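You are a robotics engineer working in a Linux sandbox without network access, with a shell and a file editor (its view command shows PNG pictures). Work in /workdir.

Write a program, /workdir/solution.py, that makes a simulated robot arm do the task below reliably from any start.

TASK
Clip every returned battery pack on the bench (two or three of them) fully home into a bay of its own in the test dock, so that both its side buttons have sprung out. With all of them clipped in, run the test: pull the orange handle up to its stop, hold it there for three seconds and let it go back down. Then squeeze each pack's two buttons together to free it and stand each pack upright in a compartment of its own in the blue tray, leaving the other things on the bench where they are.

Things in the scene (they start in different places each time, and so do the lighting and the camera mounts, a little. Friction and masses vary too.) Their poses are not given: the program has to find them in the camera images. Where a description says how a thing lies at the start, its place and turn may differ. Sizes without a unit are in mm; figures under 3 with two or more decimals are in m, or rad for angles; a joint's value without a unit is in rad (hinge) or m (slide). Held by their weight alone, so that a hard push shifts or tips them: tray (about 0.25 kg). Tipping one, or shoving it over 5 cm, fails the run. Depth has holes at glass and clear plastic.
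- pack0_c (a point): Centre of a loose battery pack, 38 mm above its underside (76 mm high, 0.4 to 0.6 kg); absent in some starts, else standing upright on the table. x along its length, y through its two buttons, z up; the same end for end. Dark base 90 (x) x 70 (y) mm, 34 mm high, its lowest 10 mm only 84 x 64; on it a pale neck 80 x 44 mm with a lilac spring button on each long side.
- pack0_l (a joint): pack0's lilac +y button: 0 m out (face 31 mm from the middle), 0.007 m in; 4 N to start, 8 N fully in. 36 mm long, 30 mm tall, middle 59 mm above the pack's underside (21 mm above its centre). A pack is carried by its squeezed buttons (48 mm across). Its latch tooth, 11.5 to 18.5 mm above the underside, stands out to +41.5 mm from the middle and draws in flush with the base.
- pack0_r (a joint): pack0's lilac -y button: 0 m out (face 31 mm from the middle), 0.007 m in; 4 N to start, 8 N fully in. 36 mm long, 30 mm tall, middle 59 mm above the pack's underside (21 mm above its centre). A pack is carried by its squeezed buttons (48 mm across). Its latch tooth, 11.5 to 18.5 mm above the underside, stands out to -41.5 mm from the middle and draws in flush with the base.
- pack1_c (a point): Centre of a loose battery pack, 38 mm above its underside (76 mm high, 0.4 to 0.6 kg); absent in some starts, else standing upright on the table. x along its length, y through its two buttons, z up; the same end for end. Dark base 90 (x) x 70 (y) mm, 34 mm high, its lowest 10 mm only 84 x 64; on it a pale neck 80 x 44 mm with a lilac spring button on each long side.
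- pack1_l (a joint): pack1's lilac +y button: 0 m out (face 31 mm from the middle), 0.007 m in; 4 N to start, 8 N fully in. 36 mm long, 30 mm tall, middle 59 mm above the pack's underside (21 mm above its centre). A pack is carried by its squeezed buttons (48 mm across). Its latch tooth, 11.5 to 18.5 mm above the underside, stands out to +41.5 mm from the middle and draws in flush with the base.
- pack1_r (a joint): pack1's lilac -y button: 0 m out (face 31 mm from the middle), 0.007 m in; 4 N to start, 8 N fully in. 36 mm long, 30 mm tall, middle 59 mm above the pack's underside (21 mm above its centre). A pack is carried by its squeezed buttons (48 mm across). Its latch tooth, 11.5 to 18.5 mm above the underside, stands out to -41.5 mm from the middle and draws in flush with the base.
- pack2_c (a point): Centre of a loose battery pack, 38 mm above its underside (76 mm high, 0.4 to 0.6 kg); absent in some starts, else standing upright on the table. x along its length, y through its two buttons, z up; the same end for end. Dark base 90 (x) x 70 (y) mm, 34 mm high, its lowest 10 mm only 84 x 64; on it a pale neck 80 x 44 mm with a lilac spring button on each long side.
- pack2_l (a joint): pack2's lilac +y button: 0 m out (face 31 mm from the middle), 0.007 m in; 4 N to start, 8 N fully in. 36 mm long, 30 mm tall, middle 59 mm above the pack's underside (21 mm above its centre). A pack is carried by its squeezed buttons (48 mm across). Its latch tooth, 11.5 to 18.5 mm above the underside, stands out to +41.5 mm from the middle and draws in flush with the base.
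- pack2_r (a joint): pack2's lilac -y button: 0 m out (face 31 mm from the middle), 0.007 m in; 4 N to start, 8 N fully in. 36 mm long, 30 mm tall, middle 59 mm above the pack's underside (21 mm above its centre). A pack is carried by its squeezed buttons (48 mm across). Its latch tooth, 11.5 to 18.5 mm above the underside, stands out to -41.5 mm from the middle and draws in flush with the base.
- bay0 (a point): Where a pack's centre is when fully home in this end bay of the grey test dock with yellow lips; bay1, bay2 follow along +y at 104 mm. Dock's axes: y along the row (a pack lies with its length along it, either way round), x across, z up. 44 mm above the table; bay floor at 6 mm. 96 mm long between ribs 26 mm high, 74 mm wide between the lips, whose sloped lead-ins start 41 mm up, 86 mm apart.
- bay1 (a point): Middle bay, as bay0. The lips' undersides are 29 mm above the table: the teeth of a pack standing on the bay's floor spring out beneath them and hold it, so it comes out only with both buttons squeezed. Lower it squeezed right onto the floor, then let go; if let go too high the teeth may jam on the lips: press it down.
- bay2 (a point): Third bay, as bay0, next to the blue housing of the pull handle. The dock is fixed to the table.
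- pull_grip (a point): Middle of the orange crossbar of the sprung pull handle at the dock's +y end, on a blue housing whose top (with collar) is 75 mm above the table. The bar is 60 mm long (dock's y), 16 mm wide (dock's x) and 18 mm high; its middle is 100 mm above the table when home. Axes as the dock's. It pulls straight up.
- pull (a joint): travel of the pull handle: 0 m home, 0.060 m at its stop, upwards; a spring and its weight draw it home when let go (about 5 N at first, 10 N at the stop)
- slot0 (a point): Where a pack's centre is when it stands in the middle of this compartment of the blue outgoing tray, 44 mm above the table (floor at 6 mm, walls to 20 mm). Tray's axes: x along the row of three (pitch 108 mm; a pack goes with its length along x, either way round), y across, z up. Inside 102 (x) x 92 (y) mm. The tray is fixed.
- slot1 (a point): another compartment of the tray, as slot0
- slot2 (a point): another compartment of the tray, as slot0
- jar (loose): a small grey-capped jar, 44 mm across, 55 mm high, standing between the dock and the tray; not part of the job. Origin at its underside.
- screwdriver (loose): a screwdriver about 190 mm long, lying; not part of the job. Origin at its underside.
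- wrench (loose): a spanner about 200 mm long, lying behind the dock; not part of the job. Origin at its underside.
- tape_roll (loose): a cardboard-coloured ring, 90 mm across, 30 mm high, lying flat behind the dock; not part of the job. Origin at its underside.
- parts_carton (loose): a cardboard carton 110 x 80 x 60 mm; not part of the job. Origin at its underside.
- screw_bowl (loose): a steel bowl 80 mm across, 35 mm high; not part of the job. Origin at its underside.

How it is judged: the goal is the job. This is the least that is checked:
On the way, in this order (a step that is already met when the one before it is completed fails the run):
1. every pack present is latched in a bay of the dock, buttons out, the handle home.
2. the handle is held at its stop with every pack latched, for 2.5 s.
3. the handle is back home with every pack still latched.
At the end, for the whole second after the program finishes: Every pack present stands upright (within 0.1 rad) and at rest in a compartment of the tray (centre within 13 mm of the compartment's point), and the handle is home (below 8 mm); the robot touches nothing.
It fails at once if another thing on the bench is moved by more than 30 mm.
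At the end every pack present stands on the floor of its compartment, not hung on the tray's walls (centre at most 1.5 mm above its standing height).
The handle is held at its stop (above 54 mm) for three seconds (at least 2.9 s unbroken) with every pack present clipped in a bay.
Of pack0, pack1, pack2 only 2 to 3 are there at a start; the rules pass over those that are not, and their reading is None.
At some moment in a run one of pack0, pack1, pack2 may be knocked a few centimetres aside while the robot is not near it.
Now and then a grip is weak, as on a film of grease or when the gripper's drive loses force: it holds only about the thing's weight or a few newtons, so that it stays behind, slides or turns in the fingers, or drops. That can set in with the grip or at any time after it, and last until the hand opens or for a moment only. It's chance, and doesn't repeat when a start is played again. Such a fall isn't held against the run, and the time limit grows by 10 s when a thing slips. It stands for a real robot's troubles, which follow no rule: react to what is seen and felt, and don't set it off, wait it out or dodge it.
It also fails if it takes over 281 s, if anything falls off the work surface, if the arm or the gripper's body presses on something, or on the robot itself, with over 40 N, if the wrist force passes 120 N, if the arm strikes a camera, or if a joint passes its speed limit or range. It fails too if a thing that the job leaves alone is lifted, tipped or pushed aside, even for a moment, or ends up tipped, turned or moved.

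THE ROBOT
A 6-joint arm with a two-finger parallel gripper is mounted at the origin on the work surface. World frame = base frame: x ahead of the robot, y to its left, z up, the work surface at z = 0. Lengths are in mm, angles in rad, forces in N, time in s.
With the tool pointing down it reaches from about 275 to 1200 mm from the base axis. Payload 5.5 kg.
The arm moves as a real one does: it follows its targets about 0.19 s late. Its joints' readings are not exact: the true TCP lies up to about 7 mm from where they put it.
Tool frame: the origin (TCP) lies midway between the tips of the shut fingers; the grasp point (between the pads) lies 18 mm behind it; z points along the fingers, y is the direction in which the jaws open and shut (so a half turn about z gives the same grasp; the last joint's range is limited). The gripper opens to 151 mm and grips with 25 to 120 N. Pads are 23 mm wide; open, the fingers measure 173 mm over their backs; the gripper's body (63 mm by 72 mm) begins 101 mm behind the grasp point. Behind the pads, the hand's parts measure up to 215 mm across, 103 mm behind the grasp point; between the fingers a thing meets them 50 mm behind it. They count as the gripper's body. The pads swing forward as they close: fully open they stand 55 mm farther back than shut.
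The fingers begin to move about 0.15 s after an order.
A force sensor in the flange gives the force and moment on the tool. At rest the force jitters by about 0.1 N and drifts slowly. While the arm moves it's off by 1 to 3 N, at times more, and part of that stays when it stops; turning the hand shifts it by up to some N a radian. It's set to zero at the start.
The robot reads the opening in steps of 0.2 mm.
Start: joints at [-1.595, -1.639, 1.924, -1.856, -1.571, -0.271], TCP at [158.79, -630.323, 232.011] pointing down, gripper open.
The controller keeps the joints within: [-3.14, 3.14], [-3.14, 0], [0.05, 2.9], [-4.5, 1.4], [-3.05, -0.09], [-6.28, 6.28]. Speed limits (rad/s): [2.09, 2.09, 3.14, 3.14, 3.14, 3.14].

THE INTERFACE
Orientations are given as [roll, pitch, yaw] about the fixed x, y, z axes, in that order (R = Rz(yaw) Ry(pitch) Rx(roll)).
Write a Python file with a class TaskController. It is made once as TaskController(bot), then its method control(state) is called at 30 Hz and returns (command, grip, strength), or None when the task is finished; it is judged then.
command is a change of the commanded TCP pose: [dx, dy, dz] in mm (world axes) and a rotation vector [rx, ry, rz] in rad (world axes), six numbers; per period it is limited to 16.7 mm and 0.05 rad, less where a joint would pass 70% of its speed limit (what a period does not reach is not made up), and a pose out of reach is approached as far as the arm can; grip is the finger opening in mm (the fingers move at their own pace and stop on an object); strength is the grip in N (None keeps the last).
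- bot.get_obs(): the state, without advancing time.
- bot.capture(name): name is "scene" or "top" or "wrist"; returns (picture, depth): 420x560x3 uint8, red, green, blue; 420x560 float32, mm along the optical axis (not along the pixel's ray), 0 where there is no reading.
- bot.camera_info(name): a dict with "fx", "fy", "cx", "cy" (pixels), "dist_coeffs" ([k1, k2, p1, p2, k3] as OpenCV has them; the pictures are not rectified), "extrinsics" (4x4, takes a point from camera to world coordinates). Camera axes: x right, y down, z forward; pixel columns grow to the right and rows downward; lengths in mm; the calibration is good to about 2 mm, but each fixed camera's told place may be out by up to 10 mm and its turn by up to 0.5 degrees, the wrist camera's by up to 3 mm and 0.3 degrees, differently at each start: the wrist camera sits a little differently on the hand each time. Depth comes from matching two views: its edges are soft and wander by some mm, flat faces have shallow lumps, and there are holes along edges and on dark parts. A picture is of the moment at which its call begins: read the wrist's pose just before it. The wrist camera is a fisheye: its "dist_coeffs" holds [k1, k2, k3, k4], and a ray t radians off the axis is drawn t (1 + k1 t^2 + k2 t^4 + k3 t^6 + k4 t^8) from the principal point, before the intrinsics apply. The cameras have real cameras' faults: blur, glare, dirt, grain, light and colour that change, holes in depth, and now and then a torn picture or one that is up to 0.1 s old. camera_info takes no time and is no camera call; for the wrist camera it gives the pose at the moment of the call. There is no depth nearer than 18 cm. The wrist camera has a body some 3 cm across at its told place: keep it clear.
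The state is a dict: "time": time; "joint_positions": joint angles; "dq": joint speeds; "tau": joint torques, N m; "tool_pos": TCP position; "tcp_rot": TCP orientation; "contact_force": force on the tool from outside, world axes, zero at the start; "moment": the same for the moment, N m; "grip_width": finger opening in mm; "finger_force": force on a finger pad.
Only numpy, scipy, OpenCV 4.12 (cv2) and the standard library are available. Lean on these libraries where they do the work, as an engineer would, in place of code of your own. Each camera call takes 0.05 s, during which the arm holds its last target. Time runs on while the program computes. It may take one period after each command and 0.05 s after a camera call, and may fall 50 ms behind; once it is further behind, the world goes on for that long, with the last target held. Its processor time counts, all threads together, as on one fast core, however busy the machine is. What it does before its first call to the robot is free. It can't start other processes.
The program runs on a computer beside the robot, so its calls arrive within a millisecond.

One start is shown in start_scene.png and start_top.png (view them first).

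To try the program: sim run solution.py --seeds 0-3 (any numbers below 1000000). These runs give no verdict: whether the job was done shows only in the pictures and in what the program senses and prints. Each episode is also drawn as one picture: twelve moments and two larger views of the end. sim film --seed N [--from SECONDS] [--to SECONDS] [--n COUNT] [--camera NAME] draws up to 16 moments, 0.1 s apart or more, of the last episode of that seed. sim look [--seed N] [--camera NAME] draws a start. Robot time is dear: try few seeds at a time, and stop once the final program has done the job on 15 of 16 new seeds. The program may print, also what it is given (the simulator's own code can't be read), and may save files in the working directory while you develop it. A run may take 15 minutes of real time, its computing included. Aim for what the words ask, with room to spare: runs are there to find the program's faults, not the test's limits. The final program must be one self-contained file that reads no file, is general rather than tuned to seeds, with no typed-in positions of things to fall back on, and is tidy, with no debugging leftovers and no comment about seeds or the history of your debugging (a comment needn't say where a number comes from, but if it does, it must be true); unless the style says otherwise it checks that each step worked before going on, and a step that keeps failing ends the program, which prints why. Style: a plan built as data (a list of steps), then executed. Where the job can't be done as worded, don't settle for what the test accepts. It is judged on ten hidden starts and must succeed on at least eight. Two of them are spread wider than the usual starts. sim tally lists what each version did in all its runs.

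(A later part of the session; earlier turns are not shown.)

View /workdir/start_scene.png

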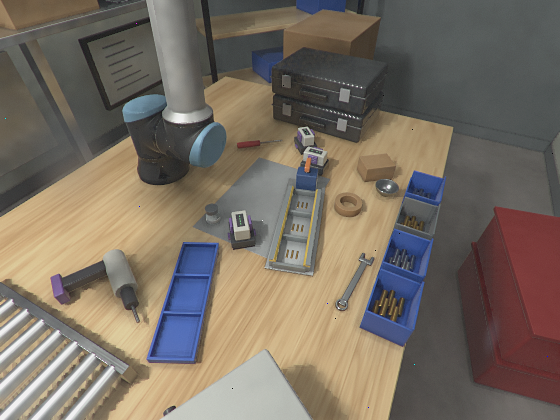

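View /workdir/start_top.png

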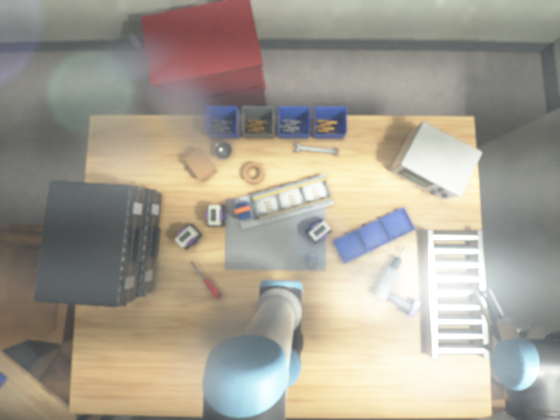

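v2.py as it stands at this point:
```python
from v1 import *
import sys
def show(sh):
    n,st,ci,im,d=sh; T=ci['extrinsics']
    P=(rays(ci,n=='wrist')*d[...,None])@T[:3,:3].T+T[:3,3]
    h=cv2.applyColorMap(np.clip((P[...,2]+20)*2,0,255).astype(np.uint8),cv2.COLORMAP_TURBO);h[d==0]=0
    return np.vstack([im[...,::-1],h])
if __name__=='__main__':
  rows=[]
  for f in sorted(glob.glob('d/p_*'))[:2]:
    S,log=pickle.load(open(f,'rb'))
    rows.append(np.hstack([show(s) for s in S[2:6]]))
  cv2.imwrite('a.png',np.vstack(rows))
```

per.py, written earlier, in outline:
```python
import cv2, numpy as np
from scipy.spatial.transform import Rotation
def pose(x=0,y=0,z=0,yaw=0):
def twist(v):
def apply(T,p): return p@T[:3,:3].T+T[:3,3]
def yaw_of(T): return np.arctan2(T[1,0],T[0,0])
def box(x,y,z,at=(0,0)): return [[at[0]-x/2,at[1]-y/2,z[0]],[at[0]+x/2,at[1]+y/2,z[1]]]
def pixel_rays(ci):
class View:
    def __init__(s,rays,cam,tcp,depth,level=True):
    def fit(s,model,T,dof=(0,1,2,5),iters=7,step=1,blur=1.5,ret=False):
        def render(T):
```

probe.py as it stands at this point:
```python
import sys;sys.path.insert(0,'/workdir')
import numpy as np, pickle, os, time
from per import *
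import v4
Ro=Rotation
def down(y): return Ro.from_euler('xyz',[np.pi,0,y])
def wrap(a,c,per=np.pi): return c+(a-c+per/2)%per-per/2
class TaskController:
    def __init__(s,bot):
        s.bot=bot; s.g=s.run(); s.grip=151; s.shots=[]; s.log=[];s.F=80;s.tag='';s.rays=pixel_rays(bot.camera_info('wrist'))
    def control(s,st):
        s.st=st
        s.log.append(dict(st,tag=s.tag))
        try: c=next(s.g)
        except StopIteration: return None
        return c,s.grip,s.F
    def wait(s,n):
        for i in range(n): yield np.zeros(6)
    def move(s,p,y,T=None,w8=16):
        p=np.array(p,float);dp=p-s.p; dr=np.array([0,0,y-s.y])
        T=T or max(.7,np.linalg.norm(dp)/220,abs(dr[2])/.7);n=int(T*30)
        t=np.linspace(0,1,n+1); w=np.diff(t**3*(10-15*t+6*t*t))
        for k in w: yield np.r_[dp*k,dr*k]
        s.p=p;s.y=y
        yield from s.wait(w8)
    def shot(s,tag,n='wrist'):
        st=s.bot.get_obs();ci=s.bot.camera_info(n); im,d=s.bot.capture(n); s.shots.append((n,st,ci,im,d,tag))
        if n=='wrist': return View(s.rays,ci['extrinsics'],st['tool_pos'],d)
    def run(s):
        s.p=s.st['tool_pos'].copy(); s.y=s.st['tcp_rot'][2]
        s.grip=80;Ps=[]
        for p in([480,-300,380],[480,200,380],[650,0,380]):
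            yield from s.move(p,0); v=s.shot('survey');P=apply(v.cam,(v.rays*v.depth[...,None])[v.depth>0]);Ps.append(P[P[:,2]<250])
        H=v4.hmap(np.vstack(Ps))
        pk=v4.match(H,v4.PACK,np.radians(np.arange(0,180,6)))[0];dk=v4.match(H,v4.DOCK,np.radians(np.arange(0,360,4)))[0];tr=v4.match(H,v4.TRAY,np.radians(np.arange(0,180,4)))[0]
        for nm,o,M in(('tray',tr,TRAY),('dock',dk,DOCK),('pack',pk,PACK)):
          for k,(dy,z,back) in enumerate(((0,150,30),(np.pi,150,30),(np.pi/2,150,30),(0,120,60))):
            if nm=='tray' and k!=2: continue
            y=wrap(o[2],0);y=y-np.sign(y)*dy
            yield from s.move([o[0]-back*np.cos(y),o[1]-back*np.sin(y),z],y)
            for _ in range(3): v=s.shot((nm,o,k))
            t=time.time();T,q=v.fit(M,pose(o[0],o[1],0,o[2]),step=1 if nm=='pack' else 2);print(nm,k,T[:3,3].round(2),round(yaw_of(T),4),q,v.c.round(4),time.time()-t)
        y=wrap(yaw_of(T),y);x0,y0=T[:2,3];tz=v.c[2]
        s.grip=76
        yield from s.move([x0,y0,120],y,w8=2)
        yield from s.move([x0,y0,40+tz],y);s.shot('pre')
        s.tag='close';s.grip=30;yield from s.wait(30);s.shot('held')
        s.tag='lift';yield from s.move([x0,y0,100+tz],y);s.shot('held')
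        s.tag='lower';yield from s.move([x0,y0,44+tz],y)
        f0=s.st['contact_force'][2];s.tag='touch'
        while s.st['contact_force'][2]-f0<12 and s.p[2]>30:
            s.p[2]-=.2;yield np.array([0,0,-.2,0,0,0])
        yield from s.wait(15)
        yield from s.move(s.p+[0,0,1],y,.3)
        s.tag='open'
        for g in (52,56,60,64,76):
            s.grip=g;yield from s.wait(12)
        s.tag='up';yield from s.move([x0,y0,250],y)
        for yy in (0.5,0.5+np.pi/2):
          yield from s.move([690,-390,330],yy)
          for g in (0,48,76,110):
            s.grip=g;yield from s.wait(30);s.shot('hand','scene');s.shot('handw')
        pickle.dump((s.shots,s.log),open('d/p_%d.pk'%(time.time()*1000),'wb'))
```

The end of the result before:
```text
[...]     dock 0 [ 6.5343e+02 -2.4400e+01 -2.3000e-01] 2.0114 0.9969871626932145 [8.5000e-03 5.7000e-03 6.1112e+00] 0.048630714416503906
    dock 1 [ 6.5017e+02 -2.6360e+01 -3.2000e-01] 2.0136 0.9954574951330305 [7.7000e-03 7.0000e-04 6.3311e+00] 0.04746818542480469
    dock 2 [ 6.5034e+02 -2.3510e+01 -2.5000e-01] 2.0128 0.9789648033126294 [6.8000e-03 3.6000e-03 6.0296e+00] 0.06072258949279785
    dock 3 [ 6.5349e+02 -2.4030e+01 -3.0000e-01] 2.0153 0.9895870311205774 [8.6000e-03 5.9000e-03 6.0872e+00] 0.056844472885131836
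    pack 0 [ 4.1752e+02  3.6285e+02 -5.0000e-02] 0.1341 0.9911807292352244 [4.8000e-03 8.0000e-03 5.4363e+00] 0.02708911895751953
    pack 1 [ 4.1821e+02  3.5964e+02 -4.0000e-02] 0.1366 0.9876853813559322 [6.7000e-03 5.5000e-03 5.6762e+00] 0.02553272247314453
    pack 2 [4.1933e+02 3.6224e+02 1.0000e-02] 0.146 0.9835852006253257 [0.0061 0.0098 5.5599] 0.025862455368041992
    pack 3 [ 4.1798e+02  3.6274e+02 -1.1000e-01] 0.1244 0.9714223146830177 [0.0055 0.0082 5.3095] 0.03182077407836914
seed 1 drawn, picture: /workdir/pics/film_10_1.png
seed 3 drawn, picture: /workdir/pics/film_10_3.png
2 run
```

```bash
cd /workdir; ls -la d; rm d/*; sed -i "s|        pickle.dump((s.shots.*|        pickle.dump(s.log,open('d/log.pk','wb'))\n        for i,x in enumerate(s.shots): pickle.dump(x,open('d/s%02d.pk'%i,'wb'))|; s|s.shot('hand','scene');s.shot('handw')|s.shot('hand','scene')|; s|range(3): v=s.shot|range(2): v=s.shot|" probe.py; sim run probe.py --seeds 3; cat > v5.py <<'E'
from v2 import *
np.set_printoptions(suppress=True,precision=2,linewidth=150)
L=pickle.load(open('d/log.pk','rb'))
for i,l in enumerate(L):
    if l['tag'] in('touch',) or (l['tag'] in('close','lift','open') and i%3==0): print(l['tag'],round(l['time'],2),l['tool_pos'],l['contact_force'],l['moment'],round(l['grip_width'],1),round(l['finger_force'],1))
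S=[pickle.load(open(f,'rb')) for f in sorted(glob.glob('d/s*'))]
cv2.imwrite('a.png',np.hstack([show(s[:5]) for s in [s for s in S if s[5] in('pre','held') or s[5][0]=='pack' and s[5][2]==3][1:]]))
h=[s[3][...,::-1] for s in S if s[5]=='hand']
cv2.imwrite('b.png',np.vstack([np.hstack(h[:4]),np.hstack(h[4:])]))
E
python3 v5.py
```

View /workdir/a.png

View /workdir/b.png

```text
total 131080
drwxr-xr-x 2 agent agent     4096 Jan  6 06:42 .
drwxr-xr-x 5 agent agent     4096 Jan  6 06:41 ..
-rw-r--r-- 1 agent agent 67108864 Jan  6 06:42 p_1799217722233.pk
-rw-r--r-- 1 agent agent 67108864 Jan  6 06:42 p_1799217724256.pk
seed 3: ran (66.55 s, 1.98 s of it while the program computed)
  peaks (forces smoothed over 0.04 s; joint_speed as a share of its limit): {'wrist_N': 45.47, 'joint_speed': 0.59}
  printed:
    tray 2 [ 4.5383e+02 -3.1301e+02 -3.1000e-01] 2.1245 0.9989269106951234 [ 7.7000e-03 -1.9000e-03  5.6633e+00] 0.022147417068481445
    dock 0 [ 6.5327e+02 -2.4290e+01 -2.3000e-01] 2.0136 0.9968733715476811 [8.6000e-03 6.0000e-03 6.1433e+00] 0.0476987361907959
    dock 1 [ 6.5003e+02 -2.6120e+01 -3.1000e-01] 2.0121 0.9948146227638061 [7.8000e-03 1.0000e-03 6.3089e+00] 0.04177212715148926
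    dock 2 [ 6.5039e+02 -2.3460e+01 -2.4000e-01] 2.0135 0.9790058916272508 [6.800e-03 3.600e-03 6.006e+00] 0.051889657974243164
    dock 3 [ 6.5353e+02 -2.3960e+01 -2.6000e-01] 2.0128 0.9899681340729376 [8.4000e-03 6.0000e-03 6.0939e+00] 0.05080533027648926
    pack 0 [417.3  362.95  -0.  ] 0.1356 0.9923036093418259 [4.9000e-03 7.9000e-03 5.4321e+00] 0.024477481842041016
    pack 1 [ 4.1836e+02  3.5964e+02 -7.0000e-02] 0.1391 0.9860982391102873 [7.3000e-03 5.6000e-03 5.7327e+00] 0.02300095558166504
    pack 2 [4.1926e+02 3.6219e+02 3.0000e-02] 0.1451 0.9838093984467553 [0.0063 0.0097 5.5588] 0.022736310958862305
    pack 3 [ 4.1786e+02  3.6299e+02 -1.2000e-01] 0.1335 0.9740794304149516 [0.0053 0.0083 5.2983] 0.029877424240112305
seed 3 drawn, picture: /workdir/pics/film_11_3.png
1 run
close 41.18 [417.86 362.98  45.31] [-2.43  0.36  0.11] [ 0.04  0.03 -0.  ] 76.0 0.0
close 41.28 [417.86 362.99  45.3 ] [-2.34 -0.2   0.06] [ 0.05  0.02 -0.  ] 76.0 0.0
close 41.38 [417.86 362.99  45.3 ] [-2.72  0.49  0.75] [-0.11  0.09  0.01] 64.3 0.6
close 41.48 [418.36 363.25  45.82] [-5.71 -1.22 14.45] [-0.21  1.32  0.12] 48.6 7.7
close 41.58 [419.94 363.9   47.4 ] [-5.53 -3.82 32.4 ] [-0.7   1.88  0.1 ] 42.0 81.3
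close 41.68 [419.94 363.89  47.4 ] [-6.05 -3.21 31.95] [-0.62  2.05  0.11] 42.0 81.2
close 41.78 [419.94 363.89  47.39] [-5.86 -3.14 31.74] [-0.61  2.04  0.12] 42.0 81.2
close 41.88 [419.94 363.89  47.4 ] [-5.93 -3.33 31.61] [-0.61  2.04  0.1 ] 42.0 81.2
close 41.98 [419.95 363.89  47.39] [-5.94 -3.33 31.65] [-0.61  2.04  0.1 ] 42.0 81.2
close 42.08 [419.94 363.9   47.4 ] [-6.15 -3.34 31.62] [-0.6   2.04  0.1 ] 42.0 81.2
lift 42.23 [419.94 363.89  47.39] [-5.9  -3.08 31.69] [-0.6   2.05  0.1 ] 42.0 81.2
lift 42.33 [419.92 363.9   47.45] [-2.78 -1.28 24.51] [0.04 0.86 0.1 ] 42.0 80.4
lift 42.43 [418.93 363.49  48.02] [-1.67  0.46 -5.1 ] [ 0.19 -0.16 -0.02] 41.8 82.7
lift 42.53 [417.21 362.71  52.1 ] [-2.34 -0.51 -6.3 ] [ 0.04  0.07 -0.01] 41.8 82.9
lift 42.63 [417.26 362.72  62.46] [-3.1   0.34 -5.69] [ 0.08  0.03 -0.01] 41.8 82.9
lift 42.73 [417.51 362.84  75.99] [-2.09 -0.5  -5.39] [ 0.08  0.   -0.  ] 41.8 82.9
lift 42.83 [417.75 362.96  88.96] [-2.52 -0.37 -5.01] [ 0.09  0.   -0.01] 41.8 83.0
lift 42.93 [417.84 363.    98.02] [-2.53  0.56 -3.95] [ 0.07  0.02 -0.  ] 41.8 83.0
lift 43.03 [417.72 362.95 102.37] [-2.76 -0.35 -5.12] [ 0.06  0.02 -0.01] 41.8 83.0
lift 43.13 [417.57 362.88 103.98] [-2.24 -0.22 -5.32] [ 0.07  0.02 -0.  ] 41.8 83.0
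lift 43.23 [417.51 362.85 104.56] [-2.19  0.06 -5.07] [ 0.08  0.02 -0.01] 41.8 83.0
lift 43.33 [417.45 362.82 104.74] [-2.44 -0.14 -5.13] [ 0.07  0.01 -0.01] 41.8 83.0
lift 43.43 [417.43 362.82 104.81] [-2.48  0.1  -5.66] [ 0.07  0.03 -0.  ] 41.8 83.0
touch 44.75 [417.41 362.8   48.92] [-2.35 -0.09 -5.26] [ 0.08  0.01 -0.01] 41.8 82.9
touch 44.78 [417.41 362.8   48.9 ] [-2.35  0.07 -5.35] [ 0.07  0.01 -0.01] 41.8 82.9
touch 44.82 [417.43 362.81  48.87] [-2.53  0.34 -5.24] [ 0.07  0.01 -0.  ] 41.8 82.9
touch 44.85 [417.42 362.81  48.81] [-2.82 -0.33 -5.35] [ 0.08  0.02 -0.01] 41.8 82.9
touch 44.88 [417.42 362.81  48.71] [-3.02 -0.3  -5.26] [ 0.07  0.01 -0.  ] 41.8 82.9
touch 44.92 [417.42 362.82  48.59] [-2.54 -0.09 -5.15] [ 0.07  0.01 -0.  ] 41.8 82.9
touch 44.95 [417.42 362.81  48.44] [-2.71 -0.32 -5.22] [ 0.06  0.02 -0.01] 41.8 82.9
touch 44.98 [417.42 362.81  48.29] [-2.71 -0.13 -5.12] [ 0.06  0.02 -0.02] 41.8 82.9
touch 45.02 [417.42 362.82  48.11] [-2.92  0.   -5.13] [ 0.07  0.01 -0.02] 41.8 82.9
touch 45.05 [417.43 362.81  47.94] [-4.42 -0.95  0.56] [-0.14  0.53  0.02] 41.8 83.6
touch 45.08 [417.58 362.88  47.91] [-4.03 -1.14  1.89] [-0.11  0.53  0.03] 41.8 83.8
touch 45.12 [417.73 362.95  47.87] [-4.64 -1.49  4.52] [-0.21  0.8   0.02] 41.8 84.1
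touch 45.15 [417.87 363.01  47.83] [-5.06 -1.87  6.92] [-0.3   1.05  0.05] 41.8 84.5
touch 45.18 [418.01 363.08  47.79] [-5.5  -2.25 10.08] [-0.38  1.3   0.07] 41.8 84.8
touch 45.22 [418.16 363.14  47.76] [-5.81 -2.76 12.53] [-0.45  1.51  0.07] 41.8 85.1
touch 45.25 [418.29 363.2   47.74] [-6.14 -2.66 14.27] [-0.49  1.69  0.07] 41.8 85.3
touch 45.28 [418.4  363.26  47.72] [-6.62 -2.6  15.33] [-0.53  1.82  0.1 ] 41.8 85.5
touch 45.32 [418.47 363.29  47.71] [-6.42 -2.98 16.43] [-0.54  1.88  0.07] 41.8 85.6
touch 45.35 [418.54 363.32  47.7 ] [-6.86 -2.78 17.01] [-0.57  1.95  0.09] 41.8 85.6
touch 45.38 [418.59 363.34  47.7 ] [-6.95 -2.91 17.46] [-0.58  1.98  0.08] 41.8 85.7
touch 45.42 [418.61 363.36  47.69] [-6.88 -2.81 17.6 ] [-0.58  2.02  0.09] 41.8 85.7
touch 45.45 [418.63 363.37  47.69] [-7.12 -2.45 17.88] [-0.58  2.05  0.08] 41.8 85.7
touch 45.48 [418.65 363.38  47.68] [-7.13 -2.76 18.16] [-0.59  2.07  0.09] 41.8 85.8
touch 45.52 [418.65 363.38  47.68] [-7.14 -2.68 18.25] [-0.58  2.07  0.08] 41.8 85.8
touch 45.55 [418.67 363.38  47.68] [-7.13 -2.87 18.17] [-0.6   2.07  0.1 ] 41.8 85.8
touch 45.58 [418.67 363.39  47.68] [-7.15 -2.97 18.1 ] [-0.6   2.1   0.08] 41.8 85.8
touch 45.62 [418.67 363.39  47.68] [-7.22 -2.63 18.17] [-0.61  2.08  0.08] 41.8 85.8
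touch 45.65 [418.69 363.39  47.69] [-7.34 -2.85 18.35] [-0.6   2.08  0.09] 41.8 85.8
touch 45.68 [418.69 363.39  47.68] [-6.96 -3.09 18.17] [-0.61  2.1   0.09] 41.8 85.8
touch 45.72 [418.68 363.39  47.68] [-7.06 -2.87 18.37] [-0.61  2.09  0.09] 41.8 85.8
touch 45.75 [418.68 363.39  47.68] [-7.2  -2.59 18.15] [-0.59  2.07  0.09] 41.8 85.8
touch 45.78 [418.68 363.39  47.69] [-6.6  -2.53 17.1 ] [-0.5   1.93  0.09] 41.8 85.7
touch 45.82 [418.67 363.39  47.7 ] [-5.86 -2.13 15.64] [-0.33  1.6   0.08] 41.8 85.5
touch 45.85 [418.66 363.38  47.73] [-4.45 -1.21 12.53] [-0.08  1.08  0.07] 41.8 85.2
touch 45.88 [418.64 363.38  47.75] [-2.8  -0.29  9.19] [0.3  0.42 0.05] 41.8 84.7
touch 45.92 [418.61 363.38  47.79] [-1.56  0.75  5.47] [ 0.61 -0.14  0.  ] 41.8 84.3
touch 45.95 [418.55 363.35  47.81] [-0.57  1.4   3.37] [ 0.72 -0.43 -0.07] 41.8 84.0
touch 45.98 [418.48 363.32  47.83] [-0.57  1.07  2.24] [ 0.64 -0.42 -0.05] 41.8 83.9
touch 46.02 [418.38 363.27  47.84] [-0.9   0.84  1.67] [ 0.6  -0.39 -0.07] 41.8 83.8
touch 46.05 [418.32 363.24  47.86] [-1.04  0.59  1.38] [ 0.56 -0.37 -0.05] 41.8 83.8
touch 46.08 [418.26 363.21  47.86] [-1.42  0.58  0.99] [ 0.54 -0.37 -0.05] 41.8 83.7
touch 46.12 [418.22 363.19  47.87] [-1.48  0.52  0.93] [ 0.53 -0.38 -0.05] 41.8 83.7
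touch 46.15 [418.18 363.17  47.87] [-1.36  0.48  0.44] [ 0.52 -0.36 -0.05] 41.8 83.7
touch 46.18 [418.15 363.15  47.86] [-1.45  0.87  0.29] [ 0.51 -0.38 -0.06] 41.8 83.7
touch 46.22 [418.14 363.15  47.87] [-1.18  0.69  0.37] [ 0.51 -0.36 -0.05] 41.8 83.6
touch 46.25 [418.13 363.14  47.87] [-1.72  0.77  0.17] [ 0.5  -0.37 -0.04] 41.8 83.6
touch 46.28 [418.12 363.13  47.87] [-1.25  0.55  0.14] [ 0.51 -0.37 -0.03] 41.8 83.6
touch 46.32 [418.11 363.13  47.87] [-1.33  0.5  -0.16] [ 0.51 -0.37 -0.05] 41.8 83.6
touch 46.35 [418.11 363.13  47.88] [-1.5   0.57  0.04] [ 0.5  -0.38 -0.05] 41.8 83.6
touch 46.38 [418.1  363.13  47.87] [-1.34  0.73  0.04] [ 0.49 -0.37 -0.05] 41.8 83.6
touch 46.42 [418.1  363.13  47.87] [-1.17  0.49  0.28] [ 0.5  -0.38 -0.04] 41.8 83.6
touch 46.45 [418.1  363.13  47.87] [-1.45  0.34  0.17] [ 0.51 -0.38 -0.04] 41.8 83.6
touch 46.48 [418.1  363.13  47.87] [-1.23  0.63 -0.12] [ 0.5  -0.39 -0.05] 41.8 83.6
open 46.58 [418.1  363.13  47.86] [-1.26  0.14  0.21] [ 0.51 -0.39 -0.04] 41.8 83.6
open 46.68 [417.73 362.95  47.58] [-2.97 -0.5  -4.08] [-0.    0.2   0.02] 48.2 7.5
open 46.78 [417.43 362.82  47.32] [-2.31  0.03 -5.2 ] [ 0.09  0.02 -0.01] 52.1 6.4
open 46.88 [417.4  362.81  47.29] [-2.44 -0.12 -5.25] [0.08 0.   0.  ] 52.1 6.4
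open 46.98 [417.41 362.8   47.29] [-2.16 -0.32 -5.5 ] [ 0.08  0.02 -0.  ] 52.1 6.4
open 47.08 [417.4  362.8   47.29] [-2.03 -0.24 -4.81] [ 0.08  0.01 -0.  ] 55.9 5.3
open 47.18 [417.42 362.81  47.29] [-2.05 -0.36 -5.32] [ 0.08  0.03 -0.  ] 56.1 5.3
open 47.28 [417.41 362.8   47.28] [-2.34 -0.17 -5.33] [ 0.07  0.01 -0.  ] 56.1 5.3
open 47.38 [417.4  362.81  47.28] [-2.16 -0.15 -5.28] [ 0.08  0.02 -0.01] 56.1 5.3
open 47.48 [417.4  362.8   47.29] [-2.08 -0.21 -5.12] [ 0.07  0.01 -0.01] 59.7 4.1
open 47.58 [417.41 362.81  47.29] [-2.39  0.26 -5.5 ] [ 0.07  0.02 -0.01] 60.1 4.1
open 47.68 [417.41 362.8   47.29] [-2.17 -0.24 -5.3 ] [ 0.07  0.   -0.  ] 60.1 4.1
open 47.78 [417.41 362.81  47.3 ] [-2.15 -0.3  -5.33] [0.08 0.01 0.01] 60.1 4.1
open 47.88 [417.52 362.86  47.38] [-2.15  0.12 -0.5 ] [0.07 0.01 0.  ] 63.7 0.0
open 47.98 [417.84 362.99  47.67] [-2.17  0.1  -0.6 ] [ 0.06  0.03 -0.  ] 63.9 0.0
open 48.08 [417.85 362.99  47.69] [-1.99  0.23 -0.31] [0.06 0.03 0.  ] 63.9 0.0
open 48.18 [417.85 362.99  47.69] [-2.05  0.38 -0.76] [0.05 0.04 0.  ] 63.9 0.0
open 48.28 [417.85 362.99  47.69] [-2.42 -0.07 -0.19] [ 0.05  0.04 -0.  ] 70.3 0.0
open 48.38 [417.85 362.99  47.7 ] [-2.17  0.37 -0.34] [ 0.05  0.02 -0.  ] 76.0 0.0
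open 48.48 [417.85 362.99  47.69] [-2.16 -0.02 -0.29] [ 0.06  0.04 -0.01] 76.0 0.0
```

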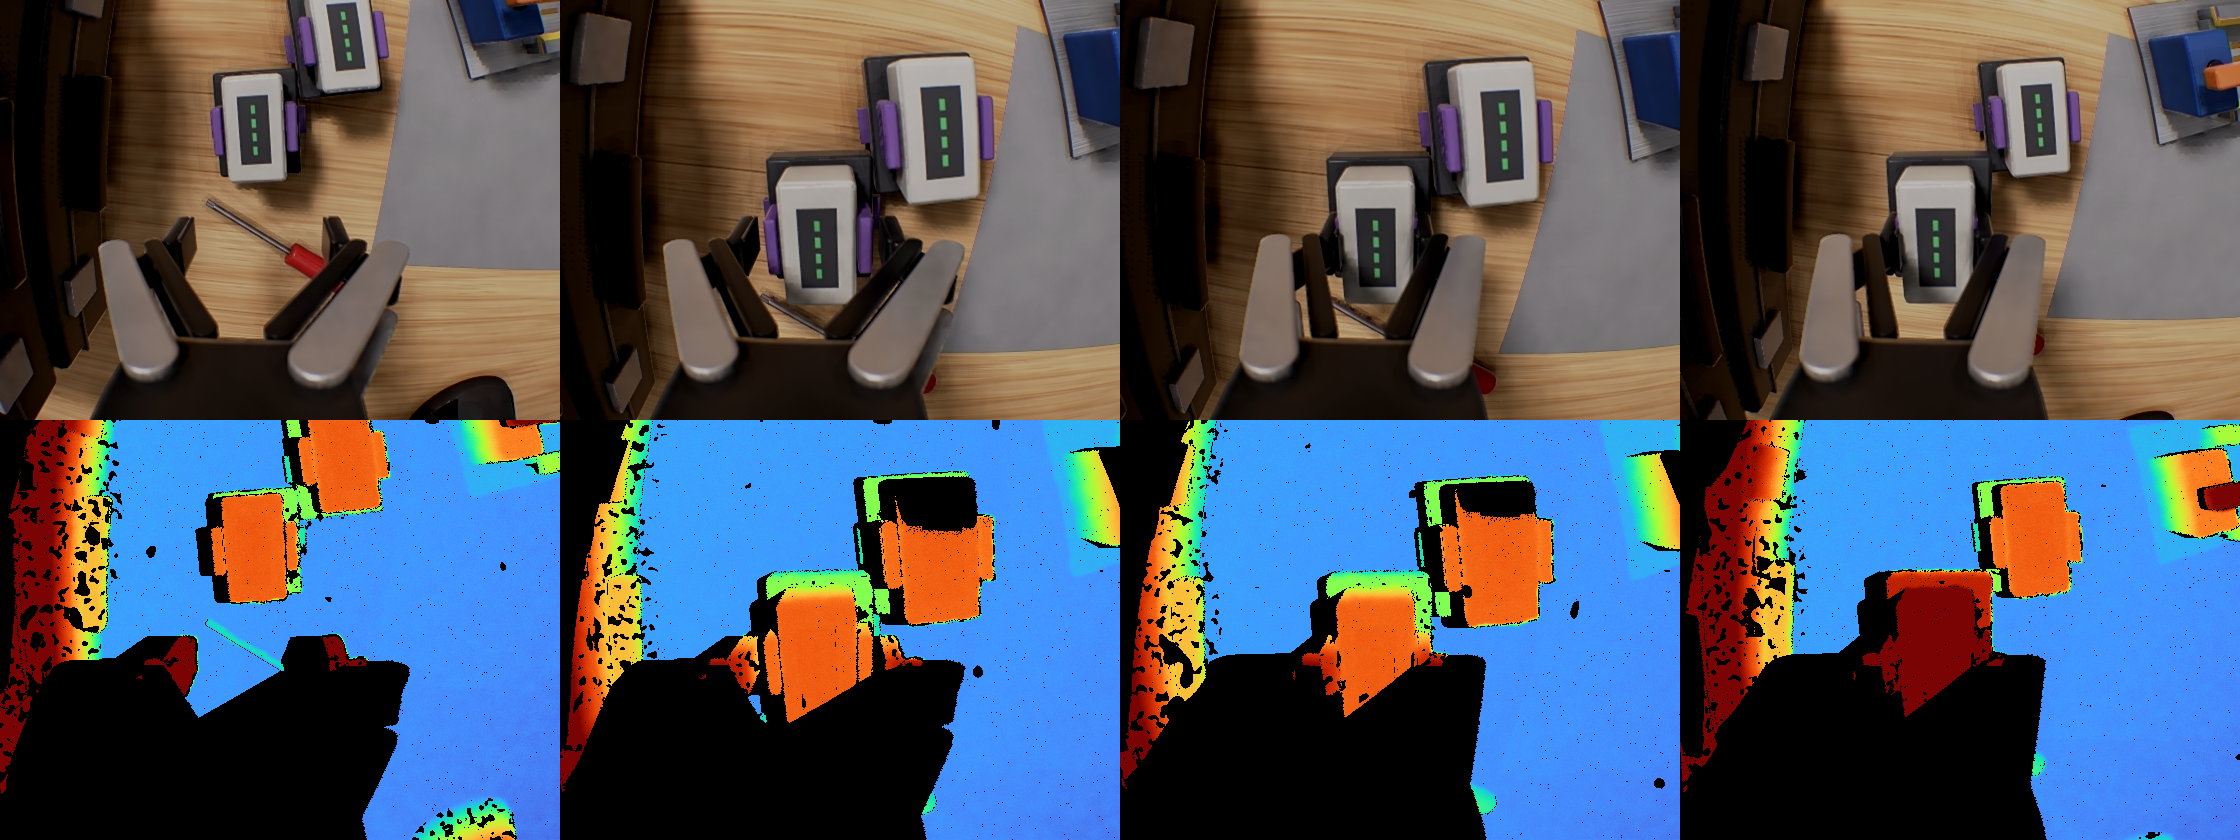

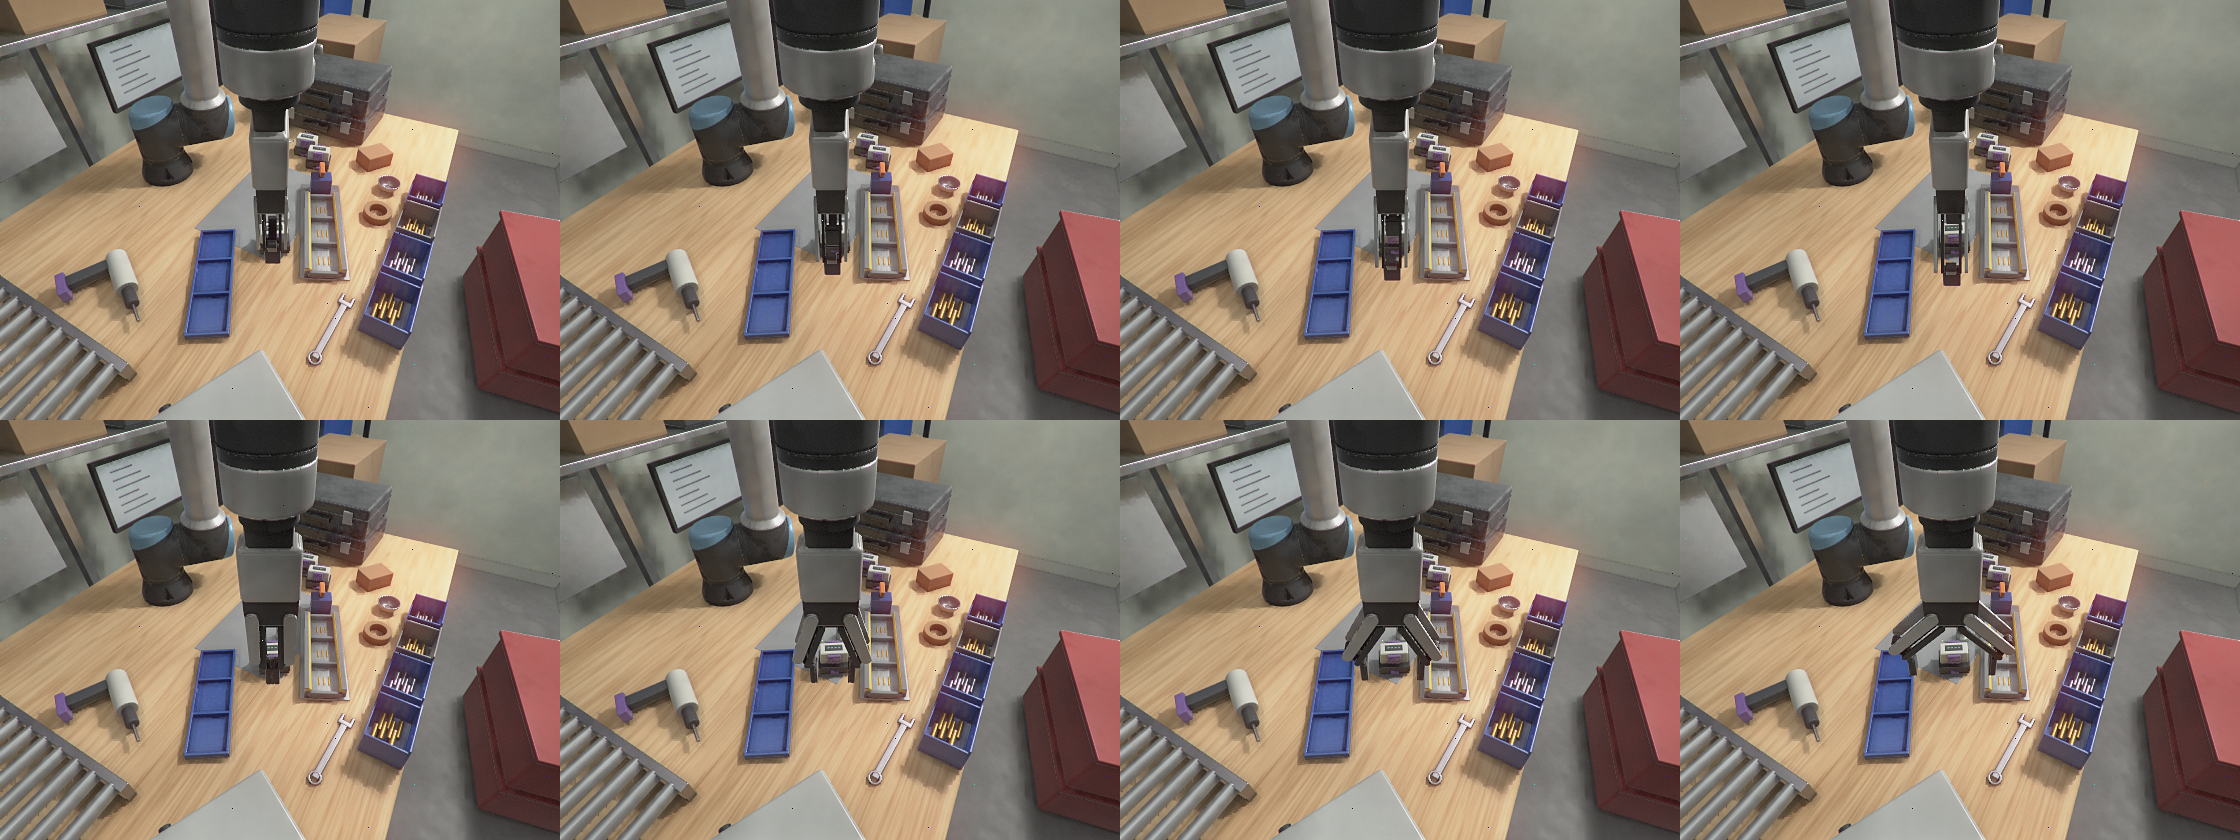

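```bash
cd /workdir; cat > v6.py <<'E'
from v2 import *
from per import *
np.set_printoptions(suppress=True,precision=2,linewidth=150)
S=[pickle.load(open(f,'rb')) for f in sorted(glob.glob('d/s*'))]
def tool(st):
    T=np.eye(4);T[:3,:3]=Rotation.from_euler('xyz',st['tcp_rot']).as_matrix();T[:3,3]=st['tool_pos'];return T
ims=[]
for k,s in enumerate([s for s in S if s[5]=='hand']):
    n,st,ci,im,d,_=s;T=inv(tool(st))@ci['extrinsics']
    # image resampled on the tool's plane
    a,b=np.meshgrid(np.arange(-120,120,.5),np.arange(-420,20,.5))
    Q=np.stack([a*0+(-0 if k>3 else 0),a,b] if k>3 else [a,a*0,b],-1)
    c=apply(inv(T),Q.reshape(-1,3));K=np.array([[ci['fx'],0,ci['cx']],[0,ci['fy'],ci['cy']],[0,0,1]])
    uv=cv2.projectPoints(c,np.zeros(3),np.zeros(3),K,ci['dist_coeffs'])[0].reshape(*a.shape,2).astype(np.float32)
    o=cv2.remap(im[...,::-1],uv,None,cv2.INTER_CUBIC)//2
    P=apply(T,(rays(ci)*d[...,None])[d>0]);P=P[(abs(P[:,:2])<119).all(1)&(P[:,2]<19)&(P[:,2]>-419)]
    o[((P[:,2]+420)*2).astype(int),((P[:,1 if k>3 else 0]+120)*2).astype(int)]=(0,255,255)
    o[::40]|=48;o[:,::40]|=48
    if k in(1,4,5,6,7):ims.append(o)
cv2.imwrite('a.png',np.hstack(ims)[:,:])
R=pixel_rays(S[0][2])
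for s in S:
    if s[5] in('pre','held'):
        n,st,ci,im,d,_=s;v=View(R,ci['extrinsics'],st['tool_pos'],d);Tt=tool(st);Tt[2,3]-=v.c[2]
        T,q=v.fit(HELD if s[5]=='held' else PACK,pose(*Tt[:2,3],Tt[2,3]-40,yaw_of(Tt)),dof=range(6))
        G=inv(Tt)@T;print(s[5],T[:3,3],G[:3,3],Rotation.from_matrix(T[:3,:3]).as_euler('xyz')*57.3,yaw_of(Tt)*57.3,q,v.c)
print(inv(tool(S[0][1]))@S[0][2]['extrinsics'])
P=apply(pose(),apply(cv2.invert(np.eye(4))[1],np.zeros((1,3))))
n,st,ci,im,d,_=S[1];v=View(R,ci['extrinsics'],st['tool_pos'],d);P=apply(v.cam,(R*d[...,None])[d>0]);P=P[(P[:,1]>450)&(P[:,0]<700)];print(np.percentile(P[:,2],[50,90,99]),np.percentile(P[P[:,2]>60,1],[1,10]))
E
python3 v6.py
```

View /workdir/a.png

```text
pre [417.24 363.16   0.09] [-0.58 -0.25 39.84] [0.06 0.42 9.33] 7.648161952370192 0.9932169031654452 [0.   0.01 5.4 ]
held [418.3  365.34   0.26] [-1.61 -1.61 41.99] [0.33 0.59 7.87] 7.65070729489962 0.9182778374507697 [0.   0.01 5.14]
held [415.6  364.36  57.2 ] [-1.57 -1.78 42.08] [0.41 0.88 7.6 ] 7.648192900573471 0.9269506021993367 [0.   0.01 5.53]
[[   0.     -0.94   -0.34   90.8 ]
 [   1.     -0.      0.     11.92]
 [  -0.     -0.34    0.94 -223.32]
 [   0.      0.      0.      1.  ]]
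[ 59.79 229.36 241.71] [469.56 508.05]
```

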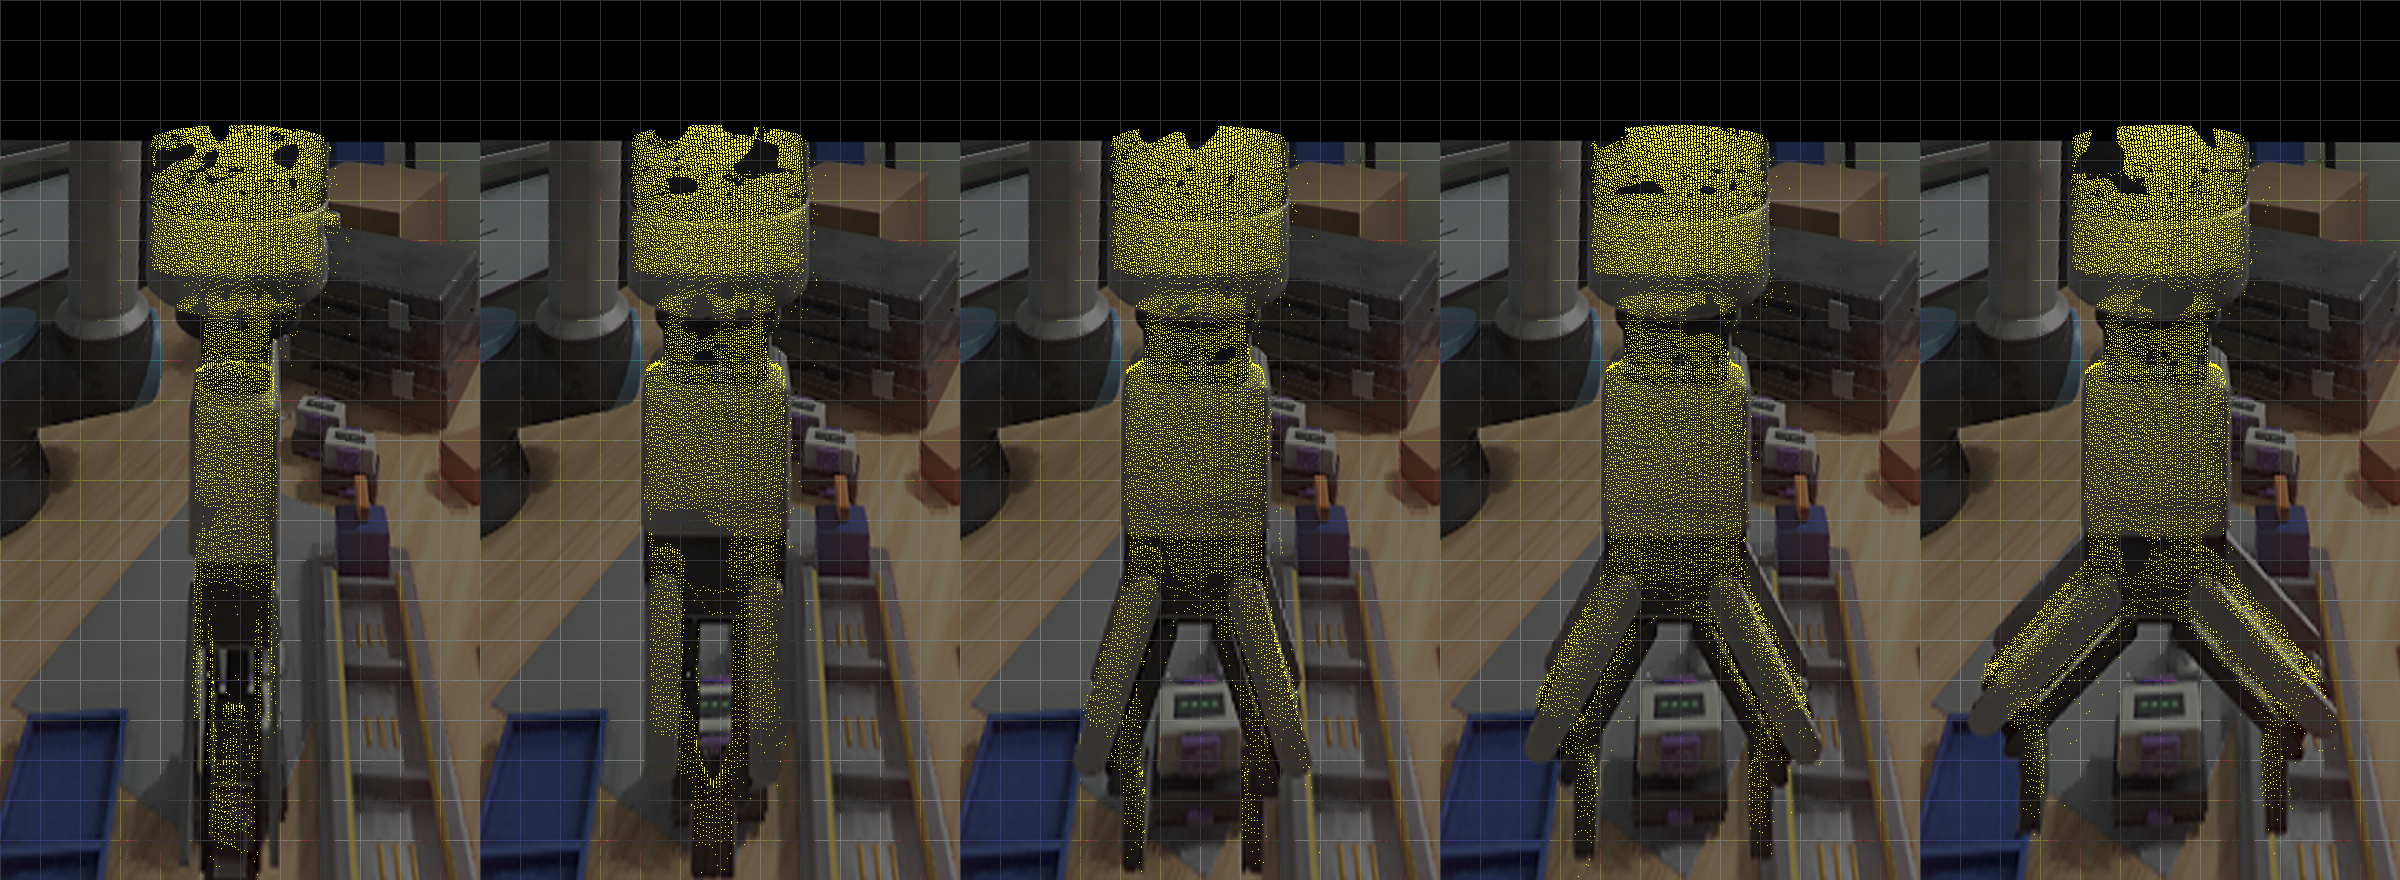

